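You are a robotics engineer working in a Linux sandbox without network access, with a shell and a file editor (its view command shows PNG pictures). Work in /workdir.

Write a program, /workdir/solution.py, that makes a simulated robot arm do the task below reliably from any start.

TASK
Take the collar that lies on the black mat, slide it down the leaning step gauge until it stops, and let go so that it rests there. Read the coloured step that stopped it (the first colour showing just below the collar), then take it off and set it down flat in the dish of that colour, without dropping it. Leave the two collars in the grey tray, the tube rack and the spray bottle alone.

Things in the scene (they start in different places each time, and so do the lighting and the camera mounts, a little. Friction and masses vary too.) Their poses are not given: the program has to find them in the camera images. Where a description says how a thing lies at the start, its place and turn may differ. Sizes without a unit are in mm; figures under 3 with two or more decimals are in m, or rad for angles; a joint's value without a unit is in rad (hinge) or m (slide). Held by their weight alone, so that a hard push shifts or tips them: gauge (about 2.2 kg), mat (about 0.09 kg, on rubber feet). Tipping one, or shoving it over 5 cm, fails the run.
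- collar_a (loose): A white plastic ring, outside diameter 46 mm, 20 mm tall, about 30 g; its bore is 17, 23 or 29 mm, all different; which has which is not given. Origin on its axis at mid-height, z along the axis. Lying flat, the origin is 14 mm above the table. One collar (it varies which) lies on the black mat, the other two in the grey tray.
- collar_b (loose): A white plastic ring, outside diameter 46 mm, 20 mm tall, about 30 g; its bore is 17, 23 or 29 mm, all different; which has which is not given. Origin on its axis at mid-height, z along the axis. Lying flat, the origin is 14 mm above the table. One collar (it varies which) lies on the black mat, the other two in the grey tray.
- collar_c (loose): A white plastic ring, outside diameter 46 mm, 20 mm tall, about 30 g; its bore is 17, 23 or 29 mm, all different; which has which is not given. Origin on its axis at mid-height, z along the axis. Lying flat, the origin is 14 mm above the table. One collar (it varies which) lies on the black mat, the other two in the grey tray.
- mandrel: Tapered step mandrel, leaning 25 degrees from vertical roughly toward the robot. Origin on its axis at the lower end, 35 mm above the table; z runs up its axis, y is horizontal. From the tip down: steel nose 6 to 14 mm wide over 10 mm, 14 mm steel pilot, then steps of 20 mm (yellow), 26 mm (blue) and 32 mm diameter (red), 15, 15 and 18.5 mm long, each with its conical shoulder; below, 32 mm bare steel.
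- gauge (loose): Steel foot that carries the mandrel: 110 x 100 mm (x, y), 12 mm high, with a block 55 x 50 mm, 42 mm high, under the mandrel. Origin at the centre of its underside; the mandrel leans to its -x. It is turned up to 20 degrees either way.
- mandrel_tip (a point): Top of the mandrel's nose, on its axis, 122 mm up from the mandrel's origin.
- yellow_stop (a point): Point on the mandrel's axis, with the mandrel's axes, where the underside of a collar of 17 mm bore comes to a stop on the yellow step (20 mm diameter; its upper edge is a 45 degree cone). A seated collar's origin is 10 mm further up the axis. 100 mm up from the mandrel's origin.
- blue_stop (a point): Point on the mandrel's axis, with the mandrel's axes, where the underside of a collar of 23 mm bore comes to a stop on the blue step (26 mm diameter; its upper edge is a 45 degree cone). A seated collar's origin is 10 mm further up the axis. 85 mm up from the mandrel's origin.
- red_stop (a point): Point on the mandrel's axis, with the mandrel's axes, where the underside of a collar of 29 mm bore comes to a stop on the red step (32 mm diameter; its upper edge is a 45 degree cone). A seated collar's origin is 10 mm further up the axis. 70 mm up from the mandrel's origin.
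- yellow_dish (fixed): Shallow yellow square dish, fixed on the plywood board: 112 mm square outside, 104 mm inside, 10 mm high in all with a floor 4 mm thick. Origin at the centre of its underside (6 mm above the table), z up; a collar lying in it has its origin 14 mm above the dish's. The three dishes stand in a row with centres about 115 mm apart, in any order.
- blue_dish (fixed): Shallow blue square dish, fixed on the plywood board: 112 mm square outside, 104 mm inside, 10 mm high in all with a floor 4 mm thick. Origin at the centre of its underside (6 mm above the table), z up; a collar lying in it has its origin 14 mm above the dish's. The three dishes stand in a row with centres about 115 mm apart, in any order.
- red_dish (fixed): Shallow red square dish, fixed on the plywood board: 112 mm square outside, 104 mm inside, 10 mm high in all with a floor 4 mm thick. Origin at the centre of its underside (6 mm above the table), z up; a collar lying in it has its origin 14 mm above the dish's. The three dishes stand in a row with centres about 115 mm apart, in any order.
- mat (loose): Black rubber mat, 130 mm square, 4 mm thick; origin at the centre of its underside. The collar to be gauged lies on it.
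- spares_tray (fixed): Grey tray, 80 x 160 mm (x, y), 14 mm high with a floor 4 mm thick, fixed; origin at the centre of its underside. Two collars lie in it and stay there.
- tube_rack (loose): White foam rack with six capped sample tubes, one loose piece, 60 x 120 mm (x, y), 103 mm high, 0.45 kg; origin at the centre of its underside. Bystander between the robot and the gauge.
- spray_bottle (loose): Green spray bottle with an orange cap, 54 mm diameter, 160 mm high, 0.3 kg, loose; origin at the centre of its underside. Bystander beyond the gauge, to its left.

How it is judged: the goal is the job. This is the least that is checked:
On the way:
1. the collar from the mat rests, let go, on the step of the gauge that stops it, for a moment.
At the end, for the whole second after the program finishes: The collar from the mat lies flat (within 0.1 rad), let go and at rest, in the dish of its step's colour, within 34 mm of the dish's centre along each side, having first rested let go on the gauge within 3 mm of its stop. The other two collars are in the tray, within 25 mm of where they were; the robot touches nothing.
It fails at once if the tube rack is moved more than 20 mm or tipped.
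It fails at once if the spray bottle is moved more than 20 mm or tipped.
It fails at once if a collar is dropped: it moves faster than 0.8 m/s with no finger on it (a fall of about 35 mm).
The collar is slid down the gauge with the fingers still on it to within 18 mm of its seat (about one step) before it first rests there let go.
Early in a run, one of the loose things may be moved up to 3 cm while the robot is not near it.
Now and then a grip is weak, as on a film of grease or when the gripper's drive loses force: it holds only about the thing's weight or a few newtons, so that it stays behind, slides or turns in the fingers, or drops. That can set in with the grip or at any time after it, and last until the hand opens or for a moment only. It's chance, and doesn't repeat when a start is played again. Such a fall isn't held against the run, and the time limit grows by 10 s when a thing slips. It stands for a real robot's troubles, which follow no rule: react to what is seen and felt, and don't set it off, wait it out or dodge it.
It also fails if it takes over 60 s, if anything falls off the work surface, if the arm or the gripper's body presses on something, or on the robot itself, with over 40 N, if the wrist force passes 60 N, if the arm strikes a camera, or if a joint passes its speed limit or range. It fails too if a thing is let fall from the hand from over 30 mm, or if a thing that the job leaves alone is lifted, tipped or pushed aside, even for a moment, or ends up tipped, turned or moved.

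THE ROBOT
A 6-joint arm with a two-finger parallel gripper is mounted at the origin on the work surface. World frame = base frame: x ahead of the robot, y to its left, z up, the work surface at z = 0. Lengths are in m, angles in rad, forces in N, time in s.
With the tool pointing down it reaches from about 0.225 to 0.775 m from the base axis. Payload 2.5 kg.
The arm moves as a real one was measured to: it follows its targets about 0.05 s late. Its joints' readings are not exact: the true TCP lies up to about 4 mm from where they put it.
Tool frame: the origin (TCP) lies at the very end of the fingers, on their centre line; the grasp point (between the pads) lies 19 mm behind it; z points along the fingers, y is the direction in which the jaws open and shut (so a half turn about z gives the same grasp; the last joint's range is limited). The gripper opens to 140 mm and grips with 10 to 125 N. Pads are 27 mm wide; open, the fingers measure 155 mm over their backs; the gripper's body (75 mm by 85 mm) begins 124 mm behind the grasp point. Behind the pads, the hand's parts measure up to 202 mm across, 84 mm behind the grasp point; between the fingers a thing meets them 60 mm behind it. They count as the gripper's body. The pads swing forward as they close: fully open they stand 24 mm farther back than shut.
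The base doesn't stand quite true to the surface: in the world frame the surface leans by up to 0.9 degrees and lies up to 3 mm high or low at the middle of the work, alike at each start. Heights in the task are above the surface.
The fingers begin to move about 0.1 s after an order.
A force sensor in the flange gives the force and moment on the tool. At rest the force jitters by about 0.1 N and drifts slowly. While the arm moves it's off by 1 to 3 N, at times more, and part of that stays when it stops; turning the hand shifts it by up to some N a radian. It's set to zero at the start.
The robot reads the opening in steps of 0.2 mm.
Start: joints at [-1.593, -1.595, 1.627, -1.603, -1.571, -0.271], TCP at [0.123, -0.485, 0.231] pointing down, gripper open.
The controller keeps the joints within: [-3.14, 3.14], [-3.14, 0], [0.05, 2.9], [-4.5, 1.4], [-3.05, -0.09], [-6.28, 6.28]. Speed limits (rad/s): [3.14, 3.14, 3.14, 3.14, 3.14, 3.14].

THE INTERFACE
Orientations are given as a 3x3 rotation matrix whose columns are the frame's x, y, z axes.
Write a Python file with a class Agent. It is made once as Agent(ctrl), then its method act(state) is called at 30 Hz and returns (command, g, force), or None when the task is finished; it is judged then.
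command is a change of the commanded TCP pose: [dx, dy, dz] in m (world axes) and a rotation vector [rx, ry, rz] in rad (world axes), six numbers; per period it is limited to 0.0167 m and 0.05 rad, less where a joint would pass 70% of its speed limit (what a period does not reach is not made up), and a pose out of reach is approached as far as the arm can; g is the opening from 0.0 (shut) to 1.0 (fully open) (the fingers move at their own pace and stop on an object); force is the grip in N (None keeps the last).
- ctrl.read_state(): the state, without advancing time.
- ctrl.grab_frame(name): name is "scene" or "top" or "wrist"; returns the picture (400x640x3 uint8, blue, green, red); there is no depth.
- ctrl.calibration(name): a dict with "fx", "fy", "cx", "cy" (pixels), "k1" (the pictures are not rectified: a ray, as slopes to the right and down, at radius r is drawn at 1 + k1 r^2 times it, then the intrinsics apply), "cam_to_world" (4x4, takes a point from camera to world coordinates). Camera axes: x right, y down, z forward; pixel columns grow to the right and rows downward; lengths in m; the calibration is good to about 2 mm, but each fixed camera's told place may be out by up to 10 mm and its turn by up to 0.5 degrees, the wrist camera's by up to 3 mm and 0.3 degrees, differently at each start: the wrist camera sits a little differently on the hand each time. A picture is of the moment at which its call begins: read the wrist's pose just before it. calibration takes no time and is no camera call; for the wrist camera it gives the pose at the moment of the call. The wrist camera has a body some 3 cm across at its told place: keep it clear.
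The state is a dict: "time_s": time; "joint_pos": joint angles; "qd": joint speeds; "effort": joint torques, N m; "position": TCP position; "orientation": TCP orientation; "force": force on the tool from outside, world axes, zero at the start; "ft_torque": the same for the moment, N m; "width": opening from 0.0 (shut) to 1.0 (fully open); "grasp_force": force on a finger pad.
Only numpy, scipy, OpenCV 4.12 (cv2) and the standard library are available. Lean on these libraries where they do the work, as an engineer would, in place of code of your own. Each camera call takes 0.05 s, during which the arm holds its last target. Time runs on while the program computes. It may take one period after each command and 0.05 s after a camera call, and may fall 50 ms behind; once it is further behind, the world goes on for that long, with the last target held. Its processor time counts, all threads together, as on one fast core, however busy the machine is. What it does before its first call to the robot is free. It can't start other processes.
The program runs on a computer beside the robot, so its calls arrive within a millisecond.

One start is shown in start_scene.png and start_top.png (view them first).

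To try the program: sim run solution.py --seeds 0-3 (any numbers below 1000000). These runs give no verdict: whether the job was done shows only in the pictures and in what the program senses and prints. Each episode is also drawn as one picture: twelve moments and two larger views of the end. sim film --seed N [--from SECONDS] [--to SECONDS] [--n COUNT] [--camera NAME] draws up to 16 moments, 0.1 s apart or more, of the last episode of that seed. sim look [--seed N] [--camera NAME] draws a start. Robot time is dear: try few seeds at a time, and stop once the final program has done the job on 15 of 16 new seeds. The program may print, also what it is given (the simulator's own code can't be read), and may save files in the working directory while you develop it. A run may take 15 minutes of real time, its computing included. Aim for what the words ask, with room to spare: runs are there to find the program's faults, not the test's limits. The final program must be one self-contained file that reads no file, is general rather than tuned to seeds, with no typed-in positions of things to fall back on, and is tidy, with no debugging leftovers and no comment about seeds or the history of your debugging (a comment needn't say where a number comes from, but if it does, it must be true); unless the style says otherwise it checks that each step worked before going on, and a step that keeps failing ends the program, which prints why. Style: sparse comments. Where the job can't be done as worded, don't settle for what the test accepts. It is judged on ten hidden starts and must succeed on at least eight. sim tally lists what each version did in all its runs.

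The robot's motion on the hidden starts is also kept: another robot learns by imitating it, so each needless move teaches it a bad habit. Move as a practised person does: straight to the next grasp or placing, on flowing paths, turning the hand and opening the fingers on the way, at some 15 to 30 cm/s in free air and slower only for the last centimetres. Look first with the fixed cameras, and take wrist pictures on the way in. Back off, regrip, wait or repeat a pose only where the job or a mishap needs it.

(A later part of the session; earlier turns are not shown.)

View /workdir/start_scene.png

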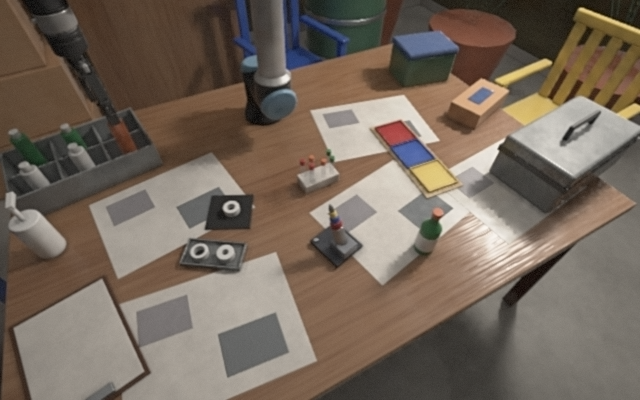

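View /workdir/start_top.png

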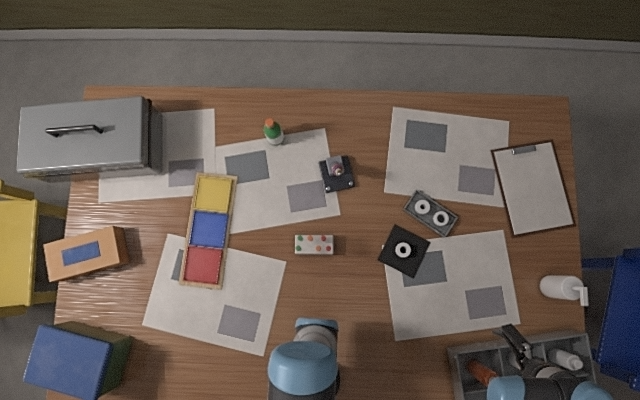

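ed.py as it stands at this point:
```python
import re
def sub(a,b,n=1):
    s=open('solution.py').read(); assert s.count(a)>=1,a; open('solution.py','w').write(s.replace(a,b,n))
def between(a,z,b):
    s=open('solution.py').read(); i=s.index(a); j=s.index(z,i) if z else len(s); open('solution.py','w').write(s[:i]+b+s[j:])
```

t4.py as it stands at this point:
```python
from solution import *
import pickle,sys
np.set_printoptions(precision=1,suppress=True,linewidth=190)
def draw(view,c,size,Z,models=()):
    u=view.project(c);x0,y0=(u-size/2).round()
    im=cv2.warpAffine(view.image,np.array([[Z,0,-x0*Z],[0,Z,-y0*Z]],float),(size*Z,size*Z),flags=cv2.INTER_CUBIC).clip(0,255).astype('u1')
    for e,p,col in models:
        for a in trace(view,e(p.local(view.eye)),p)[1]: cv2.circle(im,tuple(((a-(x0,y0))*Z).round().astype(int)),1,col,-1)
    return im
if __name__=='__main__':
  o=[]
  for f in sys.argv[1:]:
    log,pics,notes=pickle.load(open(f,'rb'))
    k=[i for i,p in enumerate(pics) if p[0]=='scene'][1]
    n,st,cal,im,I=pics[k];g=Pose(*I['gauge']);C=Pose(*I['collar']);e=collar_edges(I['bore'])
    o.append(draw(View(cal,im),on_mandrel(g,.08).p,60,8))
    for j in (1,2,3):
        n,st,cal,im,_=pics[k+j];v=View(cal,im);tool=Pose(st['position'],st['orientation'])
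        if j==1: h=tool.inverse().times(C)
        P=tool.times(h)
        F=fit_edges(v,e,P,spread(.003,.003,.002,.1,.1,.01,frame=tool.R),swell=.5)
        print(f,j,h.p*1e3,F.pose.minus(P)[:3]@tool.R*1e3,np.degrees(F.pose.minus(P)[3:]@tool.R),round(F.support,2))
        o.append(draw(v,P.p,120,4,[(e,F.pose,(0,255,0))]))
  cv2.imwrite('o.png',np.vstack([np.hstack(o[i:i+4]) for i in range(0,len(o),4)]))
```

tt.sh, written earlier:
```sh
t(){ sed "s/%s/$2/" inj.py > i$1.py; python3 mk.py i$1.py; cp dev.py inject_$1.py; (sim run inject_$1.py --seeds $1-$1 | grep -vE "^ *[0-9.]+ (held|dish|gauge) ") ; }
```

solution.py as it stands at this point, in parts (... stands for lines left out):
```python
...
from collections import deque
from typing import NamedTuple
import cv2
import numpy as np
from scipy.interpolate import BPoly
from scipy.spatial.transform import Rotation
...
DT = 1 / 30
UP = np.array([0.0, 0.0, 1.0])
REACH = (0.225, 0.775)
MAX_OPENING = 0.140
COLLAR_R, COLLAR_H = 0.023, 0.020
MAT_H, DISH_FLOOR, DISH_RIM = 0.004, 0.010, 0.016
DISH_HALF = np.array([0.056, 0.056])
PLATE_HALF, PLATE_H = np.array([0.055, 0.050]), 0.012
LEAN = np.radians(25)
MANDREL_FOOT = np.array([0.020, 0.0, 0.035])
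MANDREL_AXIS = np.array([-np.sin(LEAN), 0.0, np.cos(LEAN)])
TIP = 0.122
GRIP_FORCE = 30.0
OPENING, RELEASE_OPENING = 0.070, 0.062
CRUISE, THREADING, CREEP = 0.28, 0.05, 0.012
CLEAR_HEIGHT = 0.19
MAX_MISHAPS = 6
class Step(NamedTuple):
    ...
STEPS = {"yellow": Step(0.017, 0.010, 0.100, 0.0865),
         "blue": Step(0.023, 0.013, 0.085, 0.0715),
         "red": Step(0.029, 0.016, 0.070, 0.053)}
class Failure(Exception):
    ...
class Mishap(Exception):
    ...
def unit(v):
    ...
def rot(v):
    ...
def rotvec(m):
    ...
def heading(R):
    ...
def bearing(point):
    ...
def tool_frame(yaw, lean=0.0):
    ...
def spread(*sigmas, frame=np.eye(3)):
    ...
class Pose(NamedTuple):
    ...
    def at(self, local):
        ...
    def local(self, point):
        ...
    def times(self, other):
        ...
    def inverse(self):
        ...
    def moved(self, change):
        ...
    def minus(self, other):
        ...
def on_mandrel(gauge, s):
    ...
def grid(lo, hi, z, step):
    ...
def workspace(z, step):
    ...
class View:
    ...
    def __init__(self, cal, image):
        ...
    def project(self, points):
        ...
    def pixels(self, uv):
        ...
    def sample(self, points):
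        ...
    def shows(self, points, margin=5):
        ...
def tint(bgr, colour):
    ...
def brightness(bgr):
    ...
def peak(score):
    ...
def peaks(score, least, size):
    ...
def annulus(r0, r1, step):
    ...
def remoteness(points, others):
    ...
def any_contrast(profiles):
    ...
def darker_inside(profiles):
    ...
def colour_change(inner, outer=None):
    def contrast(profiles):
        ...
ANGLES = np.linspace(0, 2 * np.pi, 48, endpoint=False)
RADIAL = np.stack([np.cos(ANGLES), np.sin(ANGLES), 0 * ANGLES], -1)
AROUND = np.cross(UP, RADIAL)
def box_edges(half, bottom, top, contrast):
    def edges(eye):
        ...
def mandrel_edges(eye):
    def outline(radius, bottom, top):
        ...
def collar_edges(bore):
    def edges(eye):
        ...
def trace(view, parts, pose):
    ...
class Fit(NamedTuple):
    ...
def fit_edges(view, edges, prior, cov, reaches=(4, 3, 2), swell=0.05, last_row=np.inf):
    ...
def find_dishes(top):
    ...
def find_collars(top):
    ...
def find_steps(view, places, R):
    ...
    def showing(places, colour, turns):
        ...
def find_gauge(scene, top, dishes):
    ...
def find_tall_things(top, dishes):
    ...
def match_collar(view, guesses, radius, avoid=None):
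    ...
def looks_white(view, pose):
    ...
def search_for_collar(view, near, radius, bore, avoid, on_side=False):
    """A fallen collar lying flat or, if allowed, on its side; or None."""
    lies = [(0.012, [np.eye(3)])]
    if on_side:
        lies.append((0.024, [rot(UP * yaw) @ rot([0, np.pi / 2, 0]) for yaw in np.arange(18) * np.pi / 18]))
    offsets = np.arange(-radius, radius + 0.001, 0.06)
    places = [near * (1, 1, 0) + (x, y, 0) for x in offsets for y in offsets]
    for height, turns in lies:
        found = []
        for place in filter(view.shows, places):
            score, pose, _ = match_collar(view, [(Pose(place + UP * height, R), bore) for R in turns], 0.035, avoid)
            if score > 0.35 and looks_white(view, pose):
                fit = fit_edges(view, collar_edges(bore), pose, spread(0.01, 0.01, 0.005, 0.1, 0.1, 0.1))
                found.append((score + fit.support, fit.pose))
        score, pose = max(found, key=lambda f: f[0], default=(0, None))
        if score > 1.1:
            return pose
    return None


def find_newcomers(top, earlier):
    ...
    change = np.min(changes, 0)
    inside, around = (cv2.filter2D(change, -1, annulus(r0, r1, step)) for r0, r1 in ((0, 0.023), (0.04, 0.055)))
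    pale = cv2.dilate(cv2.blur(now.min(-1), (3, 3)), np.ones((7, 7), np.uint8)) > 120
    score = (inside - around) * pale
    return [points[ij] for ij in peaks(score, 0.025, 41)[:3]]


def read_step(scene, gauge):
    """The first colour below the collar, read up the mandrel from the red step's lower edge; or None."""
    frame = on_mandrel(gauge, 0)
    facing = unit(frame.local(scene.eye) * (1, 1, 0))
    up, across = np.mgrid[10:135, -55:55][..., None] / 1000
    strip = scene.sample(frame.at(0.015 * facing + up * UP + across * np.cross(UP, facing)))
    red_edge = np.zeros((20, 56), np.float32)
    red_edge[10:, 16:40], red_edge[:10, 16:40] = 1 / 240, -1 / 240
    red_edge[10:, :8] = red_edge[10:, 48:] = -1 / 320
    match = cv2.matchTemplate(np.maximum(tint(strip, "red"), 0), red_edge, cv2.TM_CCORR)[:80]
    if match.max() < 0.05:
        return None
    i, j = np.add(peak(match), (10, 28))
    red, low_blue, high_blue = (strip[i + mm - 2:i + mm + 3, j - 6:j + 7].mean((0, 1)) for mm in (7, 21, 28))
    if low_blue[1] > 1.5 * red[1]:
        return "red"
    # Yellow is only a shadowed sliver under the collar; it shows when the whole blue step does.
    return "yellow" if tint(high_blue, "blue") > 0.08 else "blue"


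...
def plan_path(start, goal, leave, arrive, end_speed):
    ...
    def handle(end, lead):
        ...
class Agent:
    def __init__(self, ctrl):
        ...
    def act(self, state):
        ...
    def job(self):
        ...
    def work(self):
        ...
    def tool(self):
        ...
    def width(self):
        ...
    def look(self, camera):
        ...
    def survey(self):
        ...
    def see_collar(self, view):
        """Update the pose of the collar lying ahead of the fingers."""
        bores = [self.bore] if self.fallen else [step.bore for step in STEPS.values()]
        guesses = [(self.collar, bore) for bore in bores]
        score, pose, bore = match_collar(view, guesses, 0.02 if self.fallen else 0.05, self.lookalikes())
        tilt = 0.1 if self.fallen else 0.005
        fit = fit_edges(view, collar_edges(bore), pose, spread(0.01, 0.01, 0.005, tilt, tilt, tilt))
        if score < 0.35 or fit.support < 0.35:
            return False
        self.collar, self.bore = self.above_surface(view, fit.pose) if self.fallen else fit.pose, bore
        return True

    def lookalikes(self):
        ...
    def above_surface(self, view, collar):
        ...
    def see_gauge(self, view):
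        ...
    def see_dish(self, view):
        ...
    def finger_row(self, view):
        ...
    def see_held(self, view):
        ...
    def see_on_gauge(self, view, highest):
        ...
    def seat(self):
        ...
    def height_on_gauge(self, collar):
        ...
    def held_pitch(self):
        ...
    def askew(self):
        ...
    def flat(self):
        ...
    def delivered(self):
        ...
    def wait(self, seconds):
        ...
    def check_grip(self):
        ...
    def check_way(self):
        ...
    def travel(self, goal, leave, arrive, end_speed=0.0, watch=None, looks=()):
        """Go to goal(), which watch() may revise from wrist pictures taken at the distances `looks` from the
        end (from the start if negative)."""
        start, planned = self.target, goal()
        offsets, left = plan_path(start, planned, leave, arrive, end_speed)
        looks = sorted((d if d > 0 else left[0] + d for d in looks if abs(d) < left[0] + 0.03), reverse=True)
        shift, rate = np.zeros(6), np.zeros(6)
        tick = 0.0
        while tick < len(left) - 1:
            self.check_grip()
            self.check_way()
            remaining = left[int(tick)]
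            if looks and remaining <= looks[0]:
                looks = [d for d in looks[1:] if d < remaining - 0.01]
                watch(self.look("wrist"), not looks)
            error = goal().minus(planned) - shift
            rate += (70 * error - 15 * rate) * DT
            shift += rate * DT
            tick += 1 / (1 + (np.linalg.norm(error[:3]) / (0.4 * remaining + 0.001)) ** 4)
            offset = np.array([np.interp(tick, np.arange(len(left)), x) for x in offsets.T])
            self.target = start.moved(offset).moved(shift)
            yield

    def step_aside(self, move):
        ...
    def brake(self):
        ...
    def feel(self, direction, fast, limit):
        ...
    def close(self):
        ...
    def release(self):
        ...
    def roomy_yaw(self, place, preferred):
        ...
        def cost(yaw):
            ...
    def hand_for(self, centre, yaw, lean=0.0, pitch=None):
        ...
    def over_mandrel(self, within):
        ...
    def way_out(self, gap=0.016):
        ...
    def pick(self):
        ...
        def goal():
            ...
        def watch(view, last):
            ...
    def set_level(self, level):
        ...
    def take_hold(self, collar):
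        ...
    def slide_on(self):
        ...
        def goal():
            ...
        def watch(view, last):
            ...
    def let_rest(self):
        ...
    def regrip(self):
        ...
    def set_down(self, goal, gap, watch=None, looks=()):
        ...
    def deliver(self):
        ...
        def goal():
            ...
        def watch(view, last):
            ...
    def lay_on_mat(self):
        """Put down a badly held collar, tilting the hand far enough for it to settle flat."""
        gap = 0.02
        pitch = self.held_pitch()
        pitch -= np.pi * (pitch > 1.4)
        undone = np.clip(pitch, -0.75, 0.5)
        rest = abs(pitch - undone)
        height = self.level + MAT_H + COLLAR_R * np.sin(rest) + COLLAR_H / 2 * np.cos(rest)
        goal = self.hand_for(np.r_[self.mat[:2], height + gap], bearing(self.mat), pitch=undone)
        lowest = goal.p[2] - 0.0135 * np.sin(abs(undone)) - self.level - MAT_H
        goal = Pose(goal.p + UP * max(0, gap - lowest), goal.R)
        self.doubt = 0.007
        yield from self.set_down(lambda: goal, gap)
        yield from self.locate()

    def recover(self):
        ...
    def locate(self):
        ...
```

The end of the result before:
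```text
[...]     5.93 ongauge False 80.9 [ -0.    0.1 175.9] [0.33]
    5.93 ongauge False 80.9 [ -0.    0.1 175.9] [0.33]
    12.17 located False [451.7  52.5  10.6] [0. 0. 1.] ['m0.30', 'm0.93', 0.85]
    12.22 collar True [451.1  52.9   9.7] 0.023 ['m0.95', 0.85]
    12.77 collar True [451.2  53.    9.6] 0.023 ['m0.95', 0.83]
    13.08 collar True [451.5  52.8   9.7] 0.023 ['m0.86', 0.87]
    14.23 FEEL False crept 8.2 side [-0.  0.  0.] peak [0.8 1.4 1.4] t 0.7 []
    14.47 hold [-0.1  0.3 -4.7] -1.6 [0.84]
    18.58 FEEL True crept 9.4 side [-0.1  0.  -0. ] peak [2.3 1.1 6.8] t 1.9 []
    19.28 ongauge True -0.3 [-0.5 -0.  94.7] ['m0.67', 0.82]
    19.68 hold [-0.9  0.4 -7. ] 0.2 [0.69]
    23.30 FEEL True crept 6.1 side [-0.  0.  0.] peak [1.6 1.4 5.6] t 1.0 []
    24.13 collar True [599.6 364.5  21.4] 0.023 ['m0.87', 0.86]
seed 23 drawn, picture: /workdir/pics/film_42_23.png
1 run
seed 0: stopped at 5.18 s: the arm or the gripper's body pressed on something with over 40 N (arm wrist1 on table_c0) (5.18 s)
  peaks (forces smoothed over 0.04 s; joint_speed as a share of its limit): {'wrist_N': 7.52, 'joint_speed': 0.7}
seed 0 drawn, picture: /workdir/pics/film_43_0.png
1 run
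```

```bash
cd /workdir; cat > e6.py <<'E'
from ed import *
sub("pitch > 1.4","pitch > 1.5")
sub("np.clip(pitch, -0.75, 0.5)","np.clip(pitch, -0.65, 0.5)")
sub("bearing(self.mat), pitch=undone)","bearing(self.mat) + 1.3, pitch=undone)")
sub("[(0.012, [np.eye(3)])]","[(0.012, [np.eye(3)], 1.2)]")
sub("""        lies.append((0.024, [rot(UP * yaw) @ rot([0, np.pi / 2, 0]) for yaw in np.arange(18) * np.pi / 18]))""","""        turns = [rot(UP * yaw) @ rot([0, np.pi / 2, 0]) for yaw in np.arange(18) * np.pi / 18]
        lies.append((0.024, turns, 0.9))""")
sub("for height, turns in lies:","for height, turns, enough in lies:")
sub("if score > 0.35 and looks_white","if score > 0.25 and looks_white")
sub("if score > 1.1:","if score > enough:")
sub("if score < 0.35 or fit.support < 0.35:","if score < (0.5 if self.flat() else 0.25) or fit.support < 0.35:")
E
python3 e6.py; cat > t8.py <<'E'
from t4 import *
import glob
o=[]
for f in sorted(glob.glob('L/r*.pkl')):
    S=[p for p in pickle.load(open(f,'rb'))[1] if p[0]=='scene']
    if len(S)<2: continue
    scene=View(*S[-1][2:4]);g=Pose(*S[-1][4]['gauge'])
    src=open('solution.py').read();src=src[src.index('def read_step'):src.index('# Motion')].replace('    if low_blue[1]','    print(round(match.max(),2),i,j,round(low_blue[1]/red[1],2),round(tint(low_blue,"blue"),2),round(tint(high_blue,"blue"),2),end=" ")\n    if low_blue[1]');exec(src)
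    r=read_step(scene,g);b=S[-1][4]['bore'];ok=r and STEPS[r].bore==b;print(f,b,r,'' if ok else 'BAD')
    if not ok:o.append(draw(scene,on_mandrel(g,.08).p,60,8))
if o:cv2.imwrite('o.png',np.hstack(o))
E
python3 t8.py | sort -k8,8
python3 - <<'E'
import pickle,numpy as np,cv2
log=pickle.load(open('/workdir/L/r15134974.pkl','rb'))[0]
t=np.array([l[0]['time_s'] for l in log]);P=np.array([l[0]['position'] for l in log]);v=np.linalg.norm(np.diff(P,axis=0),axis=1)/np.diff(t)
im=np.full((420,1500,3),255,'u1')
for y in (0,.1,.2,.3): cv2.line(im,(0,int(400-y*1200)),(1500,int(400-y*1200)),(200,200,200))
cv2.polylines(im,[np.c_[t[1:]*110,400-v*1200].astype(int)],False,(0,0,200),2);cv2.polylines(im,[np.c_[t*110,400-P[:,2]*1200].astype(int)],False,(200,0,0),1)
cv2.imwrite('/workdir/w.png',im)
E
```

View /workdir/o.png

View /workdir/w.png

```text
0.12 61 57 0.99 0.06 0.07 L/r15328576.pkl 0.017 blue BAD
0.12 61 58 1.0 0.07 0.08 L/r15547256.pkl 0.017 blue BAD
0.2 54 58 0.94 0.15 0.17 L/r14992806.pkl 0.017 yellow 
0.23 53 57 0.91 0.17 0.17 L/r15295504.pkl 0.017 yellow 
0.24 64 58 1.21 0.24 0.23 L/r15012895.pkl 0.017 yellow 
0.25 38 56 1.03 0.22 0.24 L/r14800660.pkl 0.017 yellow 
0.25 48 59 1.02 0.2 0.21 L/r15179792.pkl 0.017 yellow 
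0.25 59 61 1.04 0.26 0.2 L/r14807918.pkl 0.017 yellow 
0.26 42 54 1.15 0.21 0.17 L/r15135093.pkl 0.017 yellow 
0.3 55 55 0.98 0.27 0.21 L/r15134998.pkl 0.017 yellow 
0.13 48 58 0.86 -0.01 -0.03 L/r15001257.pkl 0.023 blue 
0.14 50 64 0.95 -0.02 -0.03 L/r15134974.pkl 0.023 blue 
0.15 49 58 0.92 -0.01 -0.05 L/r15572688.pkl 0.023 blue 
0.15 64 54 0.95 0.01 -0.01 L/r14997501.pkl 0.023 blue 
0.17 54 56 0.93 0.05 -0.0 L/r14799268.pkl 0.023 blue 
0.2 47 55 0.92 0.05 0.01 L/r14799688.pkl 0.023 blue 
0.25 53 48 0.82 0.14 0.0 L/r15136593.pkl 0.023 blue 
0.1 35 54 2.0 -0.11 -0.13 L/r15010800.pkl 0.029 red 
0.12 56 63 1.99 -0.06 -0.06 L/r15154730.pkl 0.029 red 
0.16 45 57 3.12 -0.06 -0.07 L/r15269604.pkl 0.029 red 
0.16 53 52 2.95 -0.05 -0.06 L/r14995042.pkl 0.029 red 
0.17 45 53 2.53 -0.08 -0.08 L/r15396666.pkl 0.029 red 
0.17 50 57 3.32 -0.05 -0.05 L/r15377362.pkl 0.029 red 
0.2 47 59 2.9 -0.06 -0.07 L/r15425332.pkl 0.029 red 
0.22 41 65 2.85 -0.06 -0.07 L/r15155001.pkl 0.029 red 
0.22 50 51 3.27 -0.04 -0.06 L/r15161230.pkl 0.029 red
```

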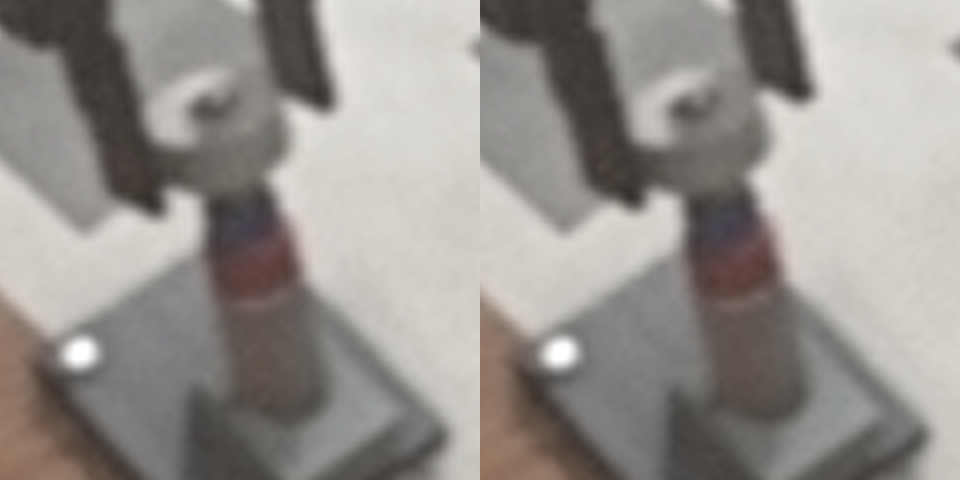

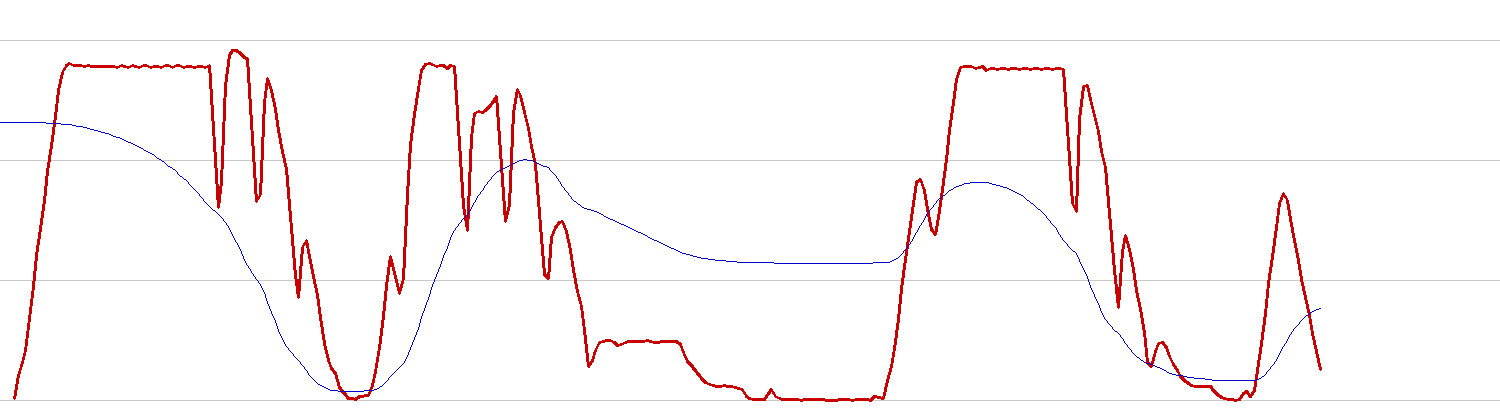

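```bash
cd /workdir; cat > e7.py <<'E'
from ed import *
sub('''    if low_blue[1] > 1.5 * red[1]:
        return "red"
    # Yellow is only a shadowed sliver under the collar; it shows when the whole blue step does.
    return "yellow" if tint(high_blue, "blue") > 0.08 else "blue"''','''    if low_blue[1] > 1.5 * red[1]:
        return "red"
    # Yellow is only a shadowed sliver under the collar; it shows when the whole blue step does.
    return "yellow" if tint(high_blue, "blue") > 0.04 and high_blue[1] < 1.6 * red[1] else "blue"''')
sub("while tick < len(left) - 1:","while tick < len(left) - 1.4:")
E
python3 e7.py; sed -i 's/round(tint(high_blue,"blue"),2),/round(tint(high_blue,"blue"),2),round(high_blue[1]\/red[1],2),/' t8.py; python3 t8.py | sort -k9,9 | head -18
cat > inj2.py <<'E'
MODE = %s
A2 = Agent
class Agent(A2):
    t_inj = None
    def act(s, st):
        if s.t_inj is None and s.held and s.colour is None:
            if MODE == 0 or (s.over_mandrel(0) and s.height_on_gauge(s.tool().times(s.held)) < .113):
                s.t_inj = st['time_s']; print('INJECT', s.t_inj)
        t = -1 if s.t_inj is None else st['time_s'] - s.t_inj
        if 0.2 < t < 0.8: st = dict(st, width=0.0)
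        if MODE == 0 and 0 <= t < .35: st = dict(st, width=s.grip_width/.14)
        r = super().act(st)
        if r and 0 <= t < 0.8: r = (r[0], 0.42, r[2])
        return r
E
for a in "27 0" "28 1"; do set -- $a; sed "s/%s/$2/" inj2.py > i.py; python3 mk.py i.py; cp dev.py inject_$1.py; sim run inject_$1.py --seeds $1-$1; done; . ./tt.sh;  t 22 "0,0.7"
```

```bash
cd /workdir; sed -n '/^class Agent/,$p' solution.py
```

```text
0.12 61 57 0.99 0.06 0.07 1.02 L/r15328576.pkl 0.017 yellow 
0.12 61 58 1.0 0.07 0.08 1.0 L/r15547256.pkl 0.017 yellow 
0.2 54 58 0.94 0.15 0.17 1.06 L/r14992806.pkl 0.017 yellow 
0.23 53 57 0.91 0.17 0.17 0.97 L/r15295504.pkl 0.017 yellow 
0.24 64 58 1.21 0.24 0.23 1.38 L/r15012895.pkl 0.017 yellow 
0.25 38 56 1.03 0.22 0.24 1.07 L/r14800660.pkl 0.017 yellow 
0.25 48 59 1.02 0.2 0.21 1.17 L/r15179792.pkl 0.017 yellow 
0.25 59 61 1.04 0.26 0.2 1.29 L/r14807918.pkl 0.017 yellow 
0.26 42 54 1.15 0.21 0.17 1.3 L/r15135093.pkl 0.017 yellow 
0.3 55 55 0.98 0.27 0.21 1.35 L/r15134998.pkl 0.017 yellow 
0.13 48 58 0.86 -0.01 -0.03 1.74 L/r15001257.pkl 0.023 blue 
0.14 50 64 0.95 -0.02 -0.03 1.61 L/r15134974.pkl 0.023 blue 
0.15 49 58 0.92 -0.01 -0.05 1.93 L/r15572688.pkl 0.023 blue 
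0.15 64 54 0.95 0.01 -0.01 1.67 L/r14997501.pkl 0.023 blue 
0.17 54 56 0.93 0.05 -0.0 1.71 L/r14799268.pkl 0.023 blue 
0.2 47 55 0.92 0.05 0.01 2.3 L/r14799688.pkl 0.023 blue 
0.25 53 48 0.82 0.14 0.0 2.26 L/r15136593.pkl 0.023 blue 
0.1 35 54 2.0 -0.11 -0.13 1.95 L/r15010800.pkl 0.029 red 
seed 27: ran (17.83 s, 0.42 s of it while the program computed)
  peaks (forces smoothed over 0.04 s; joint_speed as a share of its limit): {'wrist_N': 8.67, 'joint_speed': 0.21}
  printed:
    INJECT 3.05
    3.2 s: the collar has shifted too far in the fingers.
    The step showing below the collar is red.
    The collar lies in the red dish.
    L/r15679204.pkl cpu [ 35.8 140.4 165.8 384. ]
    1.63 collar True [ 456.2 -206.    11.9] 0.029 ['m0.95', 0.88]
    1.98 collar True [ 456.8 -204.8   10.5] 0.029 ['m0.96', 0.81]
    2.33 collar True [ 456.7 -204.2   10.3] 0.029 ['m0.93', 0.91]
    2.97 hold [-0.2  1.9 -3.4] -0.0 [0.78]
    3.25 HELD CHANGED [-0.5  1.3  8.3] -0.2 [0.42, 'm0.88', 0.83, 0.92]
    4.27 located False [ 455.5 -205.2   10.4] [0. 0. 1.] ['m0.91', 0.82]
    5.03 collar True [ 455.5 -205.5   10.8] 0.029 ['m0.95', 0.91]
    6.25 FEEL False crept 8.3 side [0. 0. 0.] peak [0.9 0.7 1.4] t 0.7 []
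    6.48 hold [-0.4  1.9 -3.1] -1.0 [0.78]
    6.77 held [-0.4  1.9 -3.1] -1.0 [0.77]
    7.72 held [-0.4  1.9 -3.1] -1.0 [0.65]
    7.72 gauge None [691.8   7.1 121.9] -7.4 [0.77, 0.41]
    8.13 held [-0.4  1.9 -3.1] -1.0 [0.69]
    8.13 gauge None [691.6   7.2 121.9] -7.2 [0.72, 0.34]
    8.58 held [-0.4  1.9 -3.1] -1.0 [0.69]
    8.58 gauge None [691.5   6.9 121.9] -7.3 [0.55, 0.65]
    11.00 FEEL True crept 6.5 side [-0.1 -0.1 -0. ] peak [1.7 1.3 8. ] t 2.0 []
    11.70 ongauge True 0.5 [-1.5  0.5 80.5] ['m0.61', 0.72]
    12.10 hold [-2.   1.6 -3.1] 0.9 [0.68]
    13.98 held [-2.   1.6 -3.1] 0.9 [0.77]
    13.98 dish [448.8 314.8  -3.7] [0.89]
    14.37 held [-2.   1.6 -3.1] 0.9 [0.8]
    14.37 dish [448.7 317.8  -3.7] [0.86]
    15.65 FEEL True crept 6.2 side [-0.  0.  0.] peak [ 3.   1.  11.3] t 1.0 []
    16.48 collar True [449.5 316.8  18.8] 0.029 ['m0.86', 0.88]
seed 27 drawn, picture: /workdir/pics/film_44_27.png
1 run
seed 28: ran (18.22 s)
  peaks (forces smoothed over 0.04 s; joint_speed as a share of its limit): {'wrist_N': 8.14, 'joint_speed': 0.34}
  printed:
    INJECT 5.9167
    6.0 s: the collar has slipped from the grip.
    7.5 s: the collar has slipped from the grip.
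    The step's colour is unclear; the collar rests at the height of the yellow step.
    The collar lies in the yellow dish.
    L/r15746914.pkl cpu [ 27.6  28.4  33.7 112.8]
    1.70 collar True [ 445.1 -171.7   13.6] 0.017 ['m0.93', 0.9]
    2.05 collar True [ 445.2 -170.    12.3] 0.017 ['m0.95', 0.8]
    2.40 collar True [ 444.9 -169.3   11.8] 0.017 ['m0.93', 0.96]
    3.03 hold [-0.3 -1.4 -4. ] 0.0 [0.82]
    3.32 held [-0.3 -1.4 -4. ] 0.0 [0.84]
    4.10 held [-0.3 -1.4 -4. ] 0.0 [0.76]
    4.10 gauge None [536.2  81.8 123.4] -21.4 [0.47, 0.53]
    4.55 held [-0.3 -1.4 -4. ] 0.0 [0.59]
    4.55 gauge None [537.2  81.4 123.4] -20.1 [0.48, 0.6]
    5.00 held [-0.3 -1.4 -4. ] 0.0 [0.66]
    5.00 gauge None [536.8  81.4 123.4] -19.1 [0.6, 0.56]
    6.78 ongauge True 0.7 [ -1.4  -0.1 110.7] ['m0.62', 0.76]
    6.78 located True [531.3  83.2 132.5] [-0.4  0.2  0.9] []
    7.07 hold [-1.7 -1.4 -1.3] 2.6 [0.69]
    8.38 ongauge True 0.6 [ -0.8  -0.  110.6] ['m0.77', 0.78]
    8.38 located True [531.9  83.1 132.7] [-0.5  0.2  0.9] []
    9.37 hold [-0.3 -1.2 -3.9] 3.6 [0.59]
    10.35 held [-0.3 -1.2 -3.9] 3.6 [0.66]
    10.35 gauge None [537.3  82.  123.4] -19.3 [0.59, 0.58]
    11.97 FEEL True crept 2.7 side [-0.1  0.1  0. ] peak [ 3.1  1.5 10.1] t 1.2 []
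    12.67 ongauge True 0.4 [ -1.5   0.2 110.4] ['m0.57', 0.73]
    13.12 hold [-1.6 -1.6 -3.9] 6.8 [0.6]
    14.23 held [-1.6 -1.6 -3.9] 6.8 [0.77]
    14.23 dish [600.8 250.   -2.2] [0.87]
    14.62 held [-1.6 -1.6 -3.9] 6.8 [0.69]
    14.62 dish [598.4 251.3  -2.2] [0.47]
    16.03 FEEL True crept 6.7 side [0. 0. 0.] peak [1.9 0.8 7.8] t 1.1 []
    16.87 collar True [598.5 251.3  14.3] 0.017 ['m0.83', 0.91]
seed 28 drawn, picture: /workdir/pics/film_45_28.png
1 run
seed 22: ran (18.09 s, 0.17 s of it while the program computed)
  peaks (forces smoothed over 0.04 s; joint_speed as a share of its limit): {'wrist_N': 7.05, 'joint_speed': 0.27}
  printed:
    INJECT 4.45 [586.  -84.  207.8]
    4.6 s: the collar has slipped from the grip.
    The step showing below the collar is yellow.
    The collar lies in the yellow dish.
    L/r15772549.pkl cpu [ 29.4  36.5 104.1 211.8]
    1.17 collar True [ 387.7 -341.4   11.4] 0.017 ['m0.94', 0.9]
    1.55 collar True [ 387.9 -340.6    9.6] 0.017 ['m0.94', 0.88]
    1.90 collar True [ 387.4 -340.1    8.6] 0.017 ['m0.93', 0.94]
    2.57 hold [-0.2  0.1 -2.5] -0.1 [0.88]
    5.53 ongauge False 103.9 [-24.7 -27.  213.9] ['m0.32', 0.47]
    5.53 ongauge False 103.9 [-24.7 -27.  213.9] ['m0.32', 0.47]
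    5.53 located False [614.1 -10.4   7.2] [-0. -0.  1.] ['m0.35', 'm0.83', 0.79, 'm0.77', 0.79, 'm0.36']
    5.96 collar True [614.  -10.2   4.6] 0.017 ['m0.84', 0.94]
    6.41 collar True [612.9  -9.9   4.6] 0.017 ['m0.85', 0.88]
    6.72 collar True [612.   -9.7   4.6] 0.017 ['m0.76', 0.87]
    7.84 FEEL False crept 8.2 side [ 0. -0.  0.] peak [0.8 1.6 1. ] t 0.7 []
    8.07 hold [-0.9  0.  -1.6] -0.9 [0.65]
    11.43 FEEL True crept 7.7 side [-0.1 -0.1 -0. ] peak [2.5 2.1 7.4] t 1.5 []
    12.12 ongauge True 0.2 [ -1.2   0.2 110.2] ['m0.69', 0.83]
    12.53 hold [-2.2  0.2 -2.6] 1.6 [0.68]
    15.91 FEEL True crept 5.1 side [-0.  0.  0.] peak [2.7 1.3 8. ] t 0.9 []
    16.74 collar True [468.8 314.4  14.1] 0.017 ['m0.84', 0.89]
seed 22 drawn, picture: /workdir/pics/film_46_22.png
1 run
```

```text
class Agent:
    def __init__(self, ctrl):
        self.ctrl = ctrl
        self.script = self.job()
        self.state = self.target = None
        self.last_step = np.zeros(6)
        self.forces = deque(maxlen=4)
        self.free_force = np.zeros(3)
        self.opening = OPENING
        self.bore = None
        self.held = self.grip_width = None
        self.fallen = False
        self.level = 0.0
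        self.threaded = False
        self.colour = None

    def act(self, state):
        self.state = state
        self.forces.append(np.array(state["force"]))
        before = self.target = self.target or self.tool()
        try:
            next(self.script)
        except StopIteration:
            return None
        except Failure as failure:
            print(f"Giving up: {failure}.")
            return None
        step = self.target.minus(before)
        step /= max(1, np.linalg.norm(step[:3]) / 0.015, np.linalg.norm(step[3:]) / 0.045)
        self.target, self.last_step = before.moved(step), step
        return step, self.opening / MAX_OPENING, GRIP_FORCE

    def job(self):
        self.survey()
        for _ in range(MAX_MISHAPS):
            try:
                yield from self.work()
                print(f"The collar lies in the {self.colour} dish.")
                return
            except Mishap as mishap:
                print(f"{self.state['time_s']:.1f} s: {mishap}.")
                yield from self.recover()
        raise Failure("too many steps went wrong")

    def work(self):
        while not self.delivered():
            if self.held is None:
                yield from self.regrip() if self.threaded else self.pick()
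            elif self.askew():
                yield from self.lay_on_mat()
            elif self.colour is None:
                yield from self.slide_on()
                yield from self.let_rest()
            else:
                yield from self.deliver()

    # Senses

    def tool(self):
        return Pose(np.array(self.state["position"]), np.array(self.state["orientation"]))

    def width(self):
        return self.state["width"] * MAX_OPENING

    def look(self, camera):
        self.state = self.ctrl.read_state()
        return View(self.ctrl.calibration(camera), self.ctrl.grab_frame(camera))

    def survey(self):
        top = self.look("top")
        self.home, self.earlier = self.target, [top]
        self.dishes = find_dishes(top)
        self.mat, *self.spares = find_collars(top)
        self.collar = Pose(self.mat, np.eye(3))
        self.gauge = find_gauge(self.look("scene"), top, self.dishes.values())
        self.gauge_seen = False
        self.tall_things = find_tall_things(top, self.dishes.values())

    def see_collar(self, view):
        """Update the pose of the collar lying ahead of the fingers."""
        bores = [self.bore] if self.fallen else [step.bore for step in STEPS.values()]
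        guesses = [(self.collar, bore) for bore in bores]
        score, pose, bore = match_collar(view, guesses, 0.02 if self.fallen else 0.05, self.lookalikes())
        tilt = 0.1 if self.fallen else 0.005
        fit = fit_edges(view, collar_edges(bore), pose, spread(0.01, 0.01, 0.005, tilt, tilt, tilt))
        if score < (0.5 if self.flat() else 0.25) or fit.support < 0.35:
            return False
        self.collar, self.bore = self.above_surface(view, fit.pose) if self.fallen else fit.pose, bore
        return True

    def lookalikes(self):
        return self.spares + [on_mandrel(self.gauge, 0).p]

    def above_surface(self, view, collar):
        """The collar drawn up the line of sight if it would reach below the work surface."""
        upright = min(abs(collar.R[2, 2]), 1)
        lowest = self.level + (COLLAR_H / 2 if upright > 0.8 else COLLAR_R)
        ray = view.eye - collar.p
        return Pose(collar.p + ray * max(0, lowest - collar.p[2]) / ray[2], collar.R)

    def see_gauge(self, view):
        """Update the gauge's pose: its place from the coloured steps, its turn from the foot."""
        places = grid(self.gauge.p - 0.05, self.gauge.p + 0.05, self.level, 0.0012).reshape(-1, 3)
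        place, score = find_steps(view, places, self.gauge.R)
        if score < 0.03:
            return
        last_row = self.finger_row(view)
        gauge = Pose(place, self.gauge.R)
        plate = fit_edges(view, box_edges(PLATE_HALF, 0, PLATE_H, darker_inside), gauge,
                          spread(0.004, 0.004, 0.003, 0.001, 0.001, 0.05), (6, 3, 2), 1, last_row)
        R = rot(UP * heading(plate.pose.R)) if plate.support > 0.35 else gauge.R
        middle = STEPS["blue"].stop
        gauge = Pose(on_mandrel(gauge, middle).p - R @ (MANDREL_FOOT + middle * MANDREL_AXIS), R)
        fit = fit_edges(view, mandrel_edges, on_mandrel(gauge, 0), spread(0.005, 0.005, 1e-4, 1e-4, 1e-4, 1e-4),
                        swell=0.5, last_row=last_row)
        if fit.support > 0.2:
            self.gauge, self.gauge_seen = Pose(fit.pose.p - R @ MANDREL_FOOT, R), True

    def see_dish(self, view):
        edges = box_edges(DISH_HALF, 0.006, DISH_RIM, colour_change(self.colour))
        fit = fit_edges(view, edges, self.dishes[self.colour], spread(0.015, 0.015, 1e-4, 0.001, 0.001, 0.04),
                        (20, 8, 3, 2), 1, self.finger_row(view))
        if fit.support > 0.4:
            self.dishes[self.colour] = fit.pose

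    def finger_row(self, view):
        """The picture row from which on the fingers and the held collar hide things."""
        return view.project(self.tool().at(np.array([COLLAR_R, 0, 0.005])))[1]

    def see_held(self, view):
        """Notice if the collar has slid or turned in the fingers, and go by its new pose."""
        tool = self.tool()
        expected = tool.times(self.held)
        edges = collar_edges(self.bore)
        same = fit_edges(view, edges, expected, spread(0.002, 0.002, 0.001, 0.01, 0.03, 0.01, frame=tool.R), (3, 2), 0.5)
        shift = np.linalg.norm(np.cross(same.pose.p - expected.p, unit(expected.p - view.eye)))
        if same.support > 0.4 and shift < 0.001:
            return
        guesses = [(expected.moved(np.r_[slide * tool.R[:, 2], pitch * tool.R[:, 1]]), self.bore)
                   for slide in (-0.02, -0.01, 0, 0.008) for pitch in np.linspace(-1.5, 1.5, 13)]
        cov = spread(0.004, 0.001, 0.004, 0.01, 0.12, 0.01, frame=tool.R)
        fit = max((fit_edges(view, edges, start, cov, swell=0.5)
                   for start in (same.pose, match_collar(view, guesses, 0.012)[1])), key=lambda f: f.support)
        if fit.support > max(0.5, same.support + (0.22 if shift < 0.001 else -0.05)):
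            self.held, self.doubt = tool.inverse().times(fit.pose), 0.007
            if self.askew():
                raise Mishap("the collar has shifted too far in the fingers")

    def see_on_gauge(self, view, highest):
        """Look for the collar on the mandrel, between its seat and the height `highest`."""
        heights = np.arange(self.seat(), highest + 0.001, 0.004) + COLLAR_H / 2
        sag = np.r_[-0.0012 * self.gauge.R[:, 0], -0.05 * self.gauge.R[:, 1]]
        score, pose, _ = match_collar(view, [(on_mandrel(self.gauge, s).moved(sag), self.bore) for s in heights], 0.002)
        fit = fit_edges(view, collar_edges(self.bore), pose,
                        spread(0.002, 0.002, 0.0015, 0.03, 0.03, 0.01, frame=pose.R), swell=0.5)
        if score < 0.3 or fit.support < 0.45 or not looks_white(view, fit.pose):
            return False
        self.collar = fit.pose
        return True

    def seat(self):
        return next(step.stop for step in STEPS.values() if step.bore == self.bore)

    def height_on_gauge(self, collar):
        return on_mandrel(self.gauge, 0).local(collar.p)[2] - COLLAR_H / 2

    def held_pitch(self):
        """The turn of the held collar's axis about the jaws' direction, within a quarter turn either way."""
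        axis = self.held.R[:, 2]
        return (np.arctan2(axis[0], axis[2]) + np.pi / 2) % np.pi - np.pi / 2

    def askew(self):
        square = abs(self.held_pitch()) < 0.3 and 0.038 < self.grip_width < 0.048
        return not (square and -0.013 < self.held.p[2] < 0.006 and abs(self.held.p[0]) < 0.01)

    def flat(self):
        return abs(self.collar.R[2, 2]) > np.cos(0.6)

    def delivered(self):
        if self.held or self.threaded or self.colour is None:
            return False
        place = self.dishes[self.colour].local(self.collar.p)
        return np.abs(place[:2]).max() < 0.024 and self.flat()

    # Moves

    def wait(self, seconds):
        for _ in range(round(seconds / DT)):
            yield

    def check_grip(self):
        if self.held and abs(self.width() - self.grip_width) > 0.004:
            raise Mishap("the collar has slipped from the grip")

    def check_way(self):
        force = self.forces[-1] - self.free_force
        self.free_force += 0.05 * np.clip(force, -3, 3)
        if np.linalg.norm(force) > 22 and force @ self.last_step[:3] < 0:
            self.target, self.last_step = self.tool(), -self.last_step
            raise Mishap("the hand has met something")

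    def travel(self, goal, leave, arrive, end_speed=0.0, watch=None, looks=()):
        """Go to goal(), which watch() may revise from wrist pictures taken at the distances `looks` from the
        end (from the start if negative)."""
        start, planned = self.target, goal()
        offsets, left = plan_path(start, planned, leave, arrive, end_speed)
        looks = sorted((d if d > 0 else left[0] + d for d in looks if abs(d) < left[0] + 0.03), reverse=True)
        shift, rate = np.zeros(6), np.zeros(6)
        tick = 0.0
        while tick < len(left) - 1.4:
            self.check_grip()
            self.check_way()
            remaining = left[int(tick)]
            if looks and remaining <= looks[0]:
                looks = [d for d in looks[1:] if d < remaining - 0.01]
                watch(self.look("wrist"), not looks)
            error = goal().minus(planned) - shift
            rate += (70 * error - 15 * rate) * DT
            shift += rate * DT
            tick += 1 / (1 + (np.linalg.norm(error[:3]) / (0.4 * remaining + 0.001)) ** 4)
            offset = np.array([np.interp(tick, np.arange(len(left)), x) for x in offsets.T])
            self.target = start.moved(offset).moved(shift)
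            yield

    def step_aside(self, move):
        goal = Pose(self.target.p + move, self.target.R)
        yield from self.travel(lambda: goal, move, np.zeros(3))

    def brake(self):
        step = self.last_step
        while np.linalg.norm(step[:3]) > 3e-4:
            step = 0.65 * step
            self.target = self.target.moved(step)
            yield

    def feel(self, direction, fast, limit):
        """Advance, yielding sideways and creeping beyond `fast`, until stopped (True) or `limit` is reached."""
        start = self.target.p
        zero = np.mean(self.forces, 0)
        best, stalled = 0.0, 0
        for tick in range(round(8 / DT)):
            self.check_grip()
            if tick < 4:
                zero = np.mean(self.forces, 0)
            force = self.forces[-1] - zero
            push = -force @ direction
            side = force + push * direction
            sideways = np.linalg.norm(side)
            done = (self.target.p - start) @ direction
            if done > limit:
                return False
            if push > 2.5:
                advance = -0.0003 * (push - 3.5)
                stalled += 1
            else:
                advance = np.clip(CREEP + 5 * (fast - done), CREEP, THREADING) / (1 + (sideways / 4) ** 2)
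                zero = zero + 0.05 * np.clip(force, -1, 1)
            if done > best + 0.0005:
                best, stalled = done, 0
            if stalled >= 5 and push < 8:
                return True
            give = 0.0008 * side * max(0, 1 - 1.2 / (sideways + 1e-9))
            self.target = Pose(self.target.p + (advance * direction + give) * DT, self.target.R)
            yield
        return True

    def close(self):
        self.opening = 0.0
        for _ in range(20):
            yield
            if self.state["grasp_force"] > 0.7 * GRIP_FORCE or self.width() < 0.03:
                break
        self.grip_width = self.width()
        if not 0.038 < self.grip_width < 0.048 or self.state["grasp_force"] < 0.5 * GRIP_FORCE:
            raise Mishap("the grip did not take")

    def release(self):
        self.collar = self.tool().times(self.held) if self.held else self.collar
        self.held, self.opening = None, RELEASE_OPENING
        for _ in range(20):
            if self.width() > 0.055:
                return
            yield
        raise Failure("the fingers do not open")

    def roomy_yaw(self, place, preferred):
        """The hand's turn nearest to `preferred` that keeps fingers and knuckles clear of the things about."""
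        foot = self.gauge.at(np.concatenate([part[0] for part in box_edges(PLATE_HALF, 0, 0, None)(UP)]))
        mandrel = np.array([on_mandrel(self.gauge, s).p for s in (0, TIP / 2, TIP)])
        things = ((self.tall_things, 0.055, 0.07), (mandrel, 0.055, 0.06), (foot, 0.035, 0.025),
                  (np.array(self.spares), 0.035, 0.06))

        def cost(yaw):
            jaws = rot(UP * yaw)[:, 1]
            crowding = sum(max(0, room - remoteness(points, place + np.outer(np.linspace(-1, 1, 9), half * jaws))
                               .min(initial=1)) for points, half, room in things)
            return crowding + 0.012 * abs(yaw - preferred)

        return min(preferred + np.radians(np.arange(-80, 81, 10)), key=cost)

    def hand_for(self, centre, yaw, lean=0.0, pitch=None):
        """The tool pose that puts the held collar at `centre`, its axis leaning by `lean`."""
        pitch = self.held_pitch() if pitch is None else pitch
        R = tool_frame(yaw, lean) @ rot([0, -pitch, 0])
        return Pose(centre - R @ self.held.p, R)

    def over_mandrel(self, within):
        place = on_mandrel(self.gauge, TIP).local(self.target.p)
        return np.hypot(*place[:2]) < 0.025 and -0.075 < place[2] < within

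    def way_out(self, gap=0.016):
        """The straight move that frees the hand from where it is."""
        if self.over_mandrel(gap):
            tip = on_mandrel(self.gauge, TIP)
            return tip.R[:, 2] * (gap - tip.local(self.target.p)[2])
        return UP * np.clip(0.04 - self.target.p[2], 0, 0.03)

    # Steps

    def pick(self):
        if self.flat():
            yaw = self.roomy_yaw(self.collar.p, (bearing(self.collar.p) + heading(self.gauge.R)) / 2)
        else:
            yaw = bearing(self.collar.R[:, 2] * np.sign(self.collar.R[:, 2] @ self.collar.p))
        depth, feel = 0.005 if self.flat() else 0.009, 0.008 * self.fallen
        seen = []

        def goal():
            # The nominal surface height tempers the wrist camera's own offset.
            level = self.level if self.fallen else self.collar.p[2] - MAT_H - COLLAR_H / 2
            return Pose(self.collar.p - UP * (0.4 * level + depth - feel), tool_frame(yaw))

        def watch(view, last):
            seen.append(self.see_collar(view))
            if last and not any(seen):
                raise Mishap("the collar is not where it was")

        self.opening = OPENING
        yield from self.travel(goal, self.way_out(), UP * 0.04, CREEP * self.fallen, watch, (0.19, 0.11, 0.04))
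        if self.fallen:
            if (yield from self.feel(-UP, 0.0, feel)):
                yield from self.step_aside(UP * 0.006)
        else:
            self.set_level(self.collar.p[2] - MAT_H - COLLAR_H / 2)
            self.mat = self.collar.p
            self.opening = 0.0
            yield
            self.earlier.append(self.look("top"))
        yield from self.close()
        self.take_hold(self.collar)

    def set_level(self, level):
        """Put gauge and dishes on the work surface as the wrist camera finds it."""
        self.level = level
        self.gauge = Pose(np.r_[self.gauge.p[:2], level], self.gauge.R)
        self.dishes = {colour: Pose(np.r_[dish.p[:2], level], dish.R) for colour, dish in self.dishes.items()}

    def take_hold(self, collar):
        """Measure where the closed jaws have centred the collar."""
        view, tool = self.look("wrist"), self.tool()
        cov = spread(0.002, 0.004, 0.002 if self.fallen else 0.0004, 0.005, 0.1 if self.fallen else 0.005, 0.005,
                     frame=tool.R)
        fit = fit_edges(view, collar_edges(self.bore), collar, cov, (6, 3, 2))
        self.held = tool.inverse().times(fit.pose if fit.support > 0.35 else collar)
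        self.doubt = 0.006 if self.fallen else 0.003

    def slide_on(self):
        gap = 0.012

        def goal():
            above = on_mandrel(self.gauge, TIP + gap + COLLAR_H / 2)
            return self.hand_for(above.p, heading(self.gauge.R), LEAN)

        def watch(view, last):
            self.see_held(view)
            if view.shows(on_mandrel(self.gauge, 0.08).p, 30):
                self.see_gauge(view)
            if last and not self.gauge_seen:
                raise Mishap("the wrist camera does not make out the gauge")

        if self.over_mandrel(0.05):
            yield from self.step_aside(self.way_out(0.07))
        lead_in = on_mandrel(self.gauge, 0).R[:, 2] * 0.045
        yield from self.travel(goal, self.way_out(), lead_in, THREADING, watch, (-0.015, 0.22, 0.125, 0.047))
        down = -on_mandrel(self.gauge, 0).R[:, 2]
        distance = TIP + gap - self.seat()
        if not (yield from self.feel(down, distance - self.doubt, distance + self.doubt + 0.005)):
            self.see_held(self.look("wrist"))
        if self.height_on_gauge(self.tool().times(self.held)) > self.seat() + self.doubt + 0.003:
            raise Mishap("the collar has stuck above its step")

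    def let_rest(self):
        yield from self.release()
        self.threaded = True
        yield from self.wait(0.55)
        resting = self.see_on_gauge(self.look("wrist"), self.seat() + 0.008)
        if not resting or self.height_on_gauge(self.collar) > self.seat() + 0.005:
            raise Mishap("the collar is not resting on its step")
        height = self.height_on_gauge(self.collar)
        stopped_by = min(STEPS, key=lambda colour: abs(STEPS[colour].stop - height))
        for _ in range(2):
            self.colour = read_step(self.look("scene"), self.gauge)
            if self.colour == stopped_by:
                print(f"The step showing below the collar is {self.colour}.")
                break
        else:
            print(f"The step's colour is unclear; the collar rests at the height of the {stopped_by} step.")
            self.colour = stopped_by
        yield from self.wait(0.1)

    def regrip(self):
        frame = on_mandrel(self.gauge, 0)
        grasp = Pose(self.collar.p - 0.004 * frame.R[:, 2], tool_frame(heading(self.gauge.R), LEAN))
        if np.linalg.norm(grasp.p - self.target.p) > 0.006:
            lead_in = frame.R[:, 2] * np.clip((self.target.p - grasp.p) @ frame.R[:, 2], 0, 0.04)
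            yield from self.travel(lambda: grasp, np.zeros(3), lead_in)
        yield from self.close()
        self.threaded = False
        self.take_hold(self.collar)

    def set_down(self, goal, gap, watch=None, looks=()):
        yield from self.travel(goal, self.way_out(), UP * 0.035, THREADING, watch, looks)
        if not (yield from self.feel(-UP, gap - self.doubt - 0.003, gap + self.doubt + 0.015)):
            raise Mishap("the collar meets no ground")
        yield from self.release()
        yield from self.step_aside(UP * 0.06)

    def deliver(self):
        gap = 0.018
        yaw = self.roomy_yaw(self.dishes[self.colour].p, bearing(self.dishes[self.colour].p) / 2)

        def goal():
            return self.hand_for(self.dishes[self.colour].p + UP * (DISH_FLOOR + COLLAR_H / 2 + gap), yaw)

        def watch(view, last):
            self.see_held(view)
            self.see_dish(view)

        yield from self.set_down(goal, gap, watch, (0.11, 0.04))
        self.fallen = True
        if not self.see_collar(self.look("wrist")) or not self.delivered():
            raise Mishap("the collar does not lie flat in its dish")

    def lay_on_mat(self):
        """Put down a badly held collar, tilting the hand far enough for it to settle flat."""
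        gap = 0.02
        pitch = self.held_pitch()
        pitch -= np.pi * (pitch > 1.5)
        undone = np.clip(pitch, -0.65, 0.5)
        rest = abs(pitch - undone)
        height = self.level + MAT_H + COLLAR_R * np.sin(rest) + COLLAR_H / 2 * np.cos(rest)
        goal = self.hand_for(np.r_[self.mat[:2], height + gap], bearing(self.mat) + 1.3, pitch=undone)
        lowest = goal.p[2] - 0.0135 * np.sin(abs(undone)) - self.level - MAT_H
        goal = Pose(goal.p + UP * max(0, gap - lowest), goal.R)
        self.doubt = 0.007
        yield from self.set_down(lambda: goal, gap)
        yield from self.locate()

    def recover(self):
        yield from self.brake()
        yield from self.wait(0.15)
        if self.held and self.width() > 0.012:
            self.grip_width = self.width()
            if not self.over_mandrel(0.05):
                yield from self.step_aside(UP * 0.02)
            return
        if self.held:
            self.collar = self.tool().times(self.held)
        self.held, self.opening = None, OPENING
        yield from self.wait(0.5)
        yield from self.locate()

    def locate(self):
        """Find the collar: on the gauge, below the hand or, with the arm drawn back, from above."""
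        view = self.look("wrist")
        self.threaded = self.gauge_seen and any(self.see_on_gauge(view, s) for s in (self.seat(), TIP - 0.008))
        if self.threaded:
            return
        if self.bore is None:
            yield from self.travel(lambda: self.home, self.way_out(), np.zeros(3))
            self.survey()
            return
        pose = search_for_collar(view, self.collar.p, 0.18, self.bore, self.lookalikes())
        if pose is None:
            yield from self.travel(lambda: self.home, self.way_out(), np.zeros(3))
            yield from self.wait(0.1)
            for place in find_newcomers(self.look("top"), self.earlier):
                above = Pose(np.r_[place[:2], CLEAR_HEIGHT], tool_frame(bearing(place)))
                yield from self.travel(lambda: above, np.zeros(3), np.zeros(3))
                view = self.look("wrist")
                pose = search_for_collar(view, place, 0.0, self.bore, self.lookalikes(), on_side=True)
                if pose:
                    break
        if pose is None or not REACH[0] < np.hypot(*pose.p[:2]) < REACH[1]:
            raise Failure("the fallen collar is not found within reach")
        self.collar, self.fallen = self.above_surface(view, pose), True
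```

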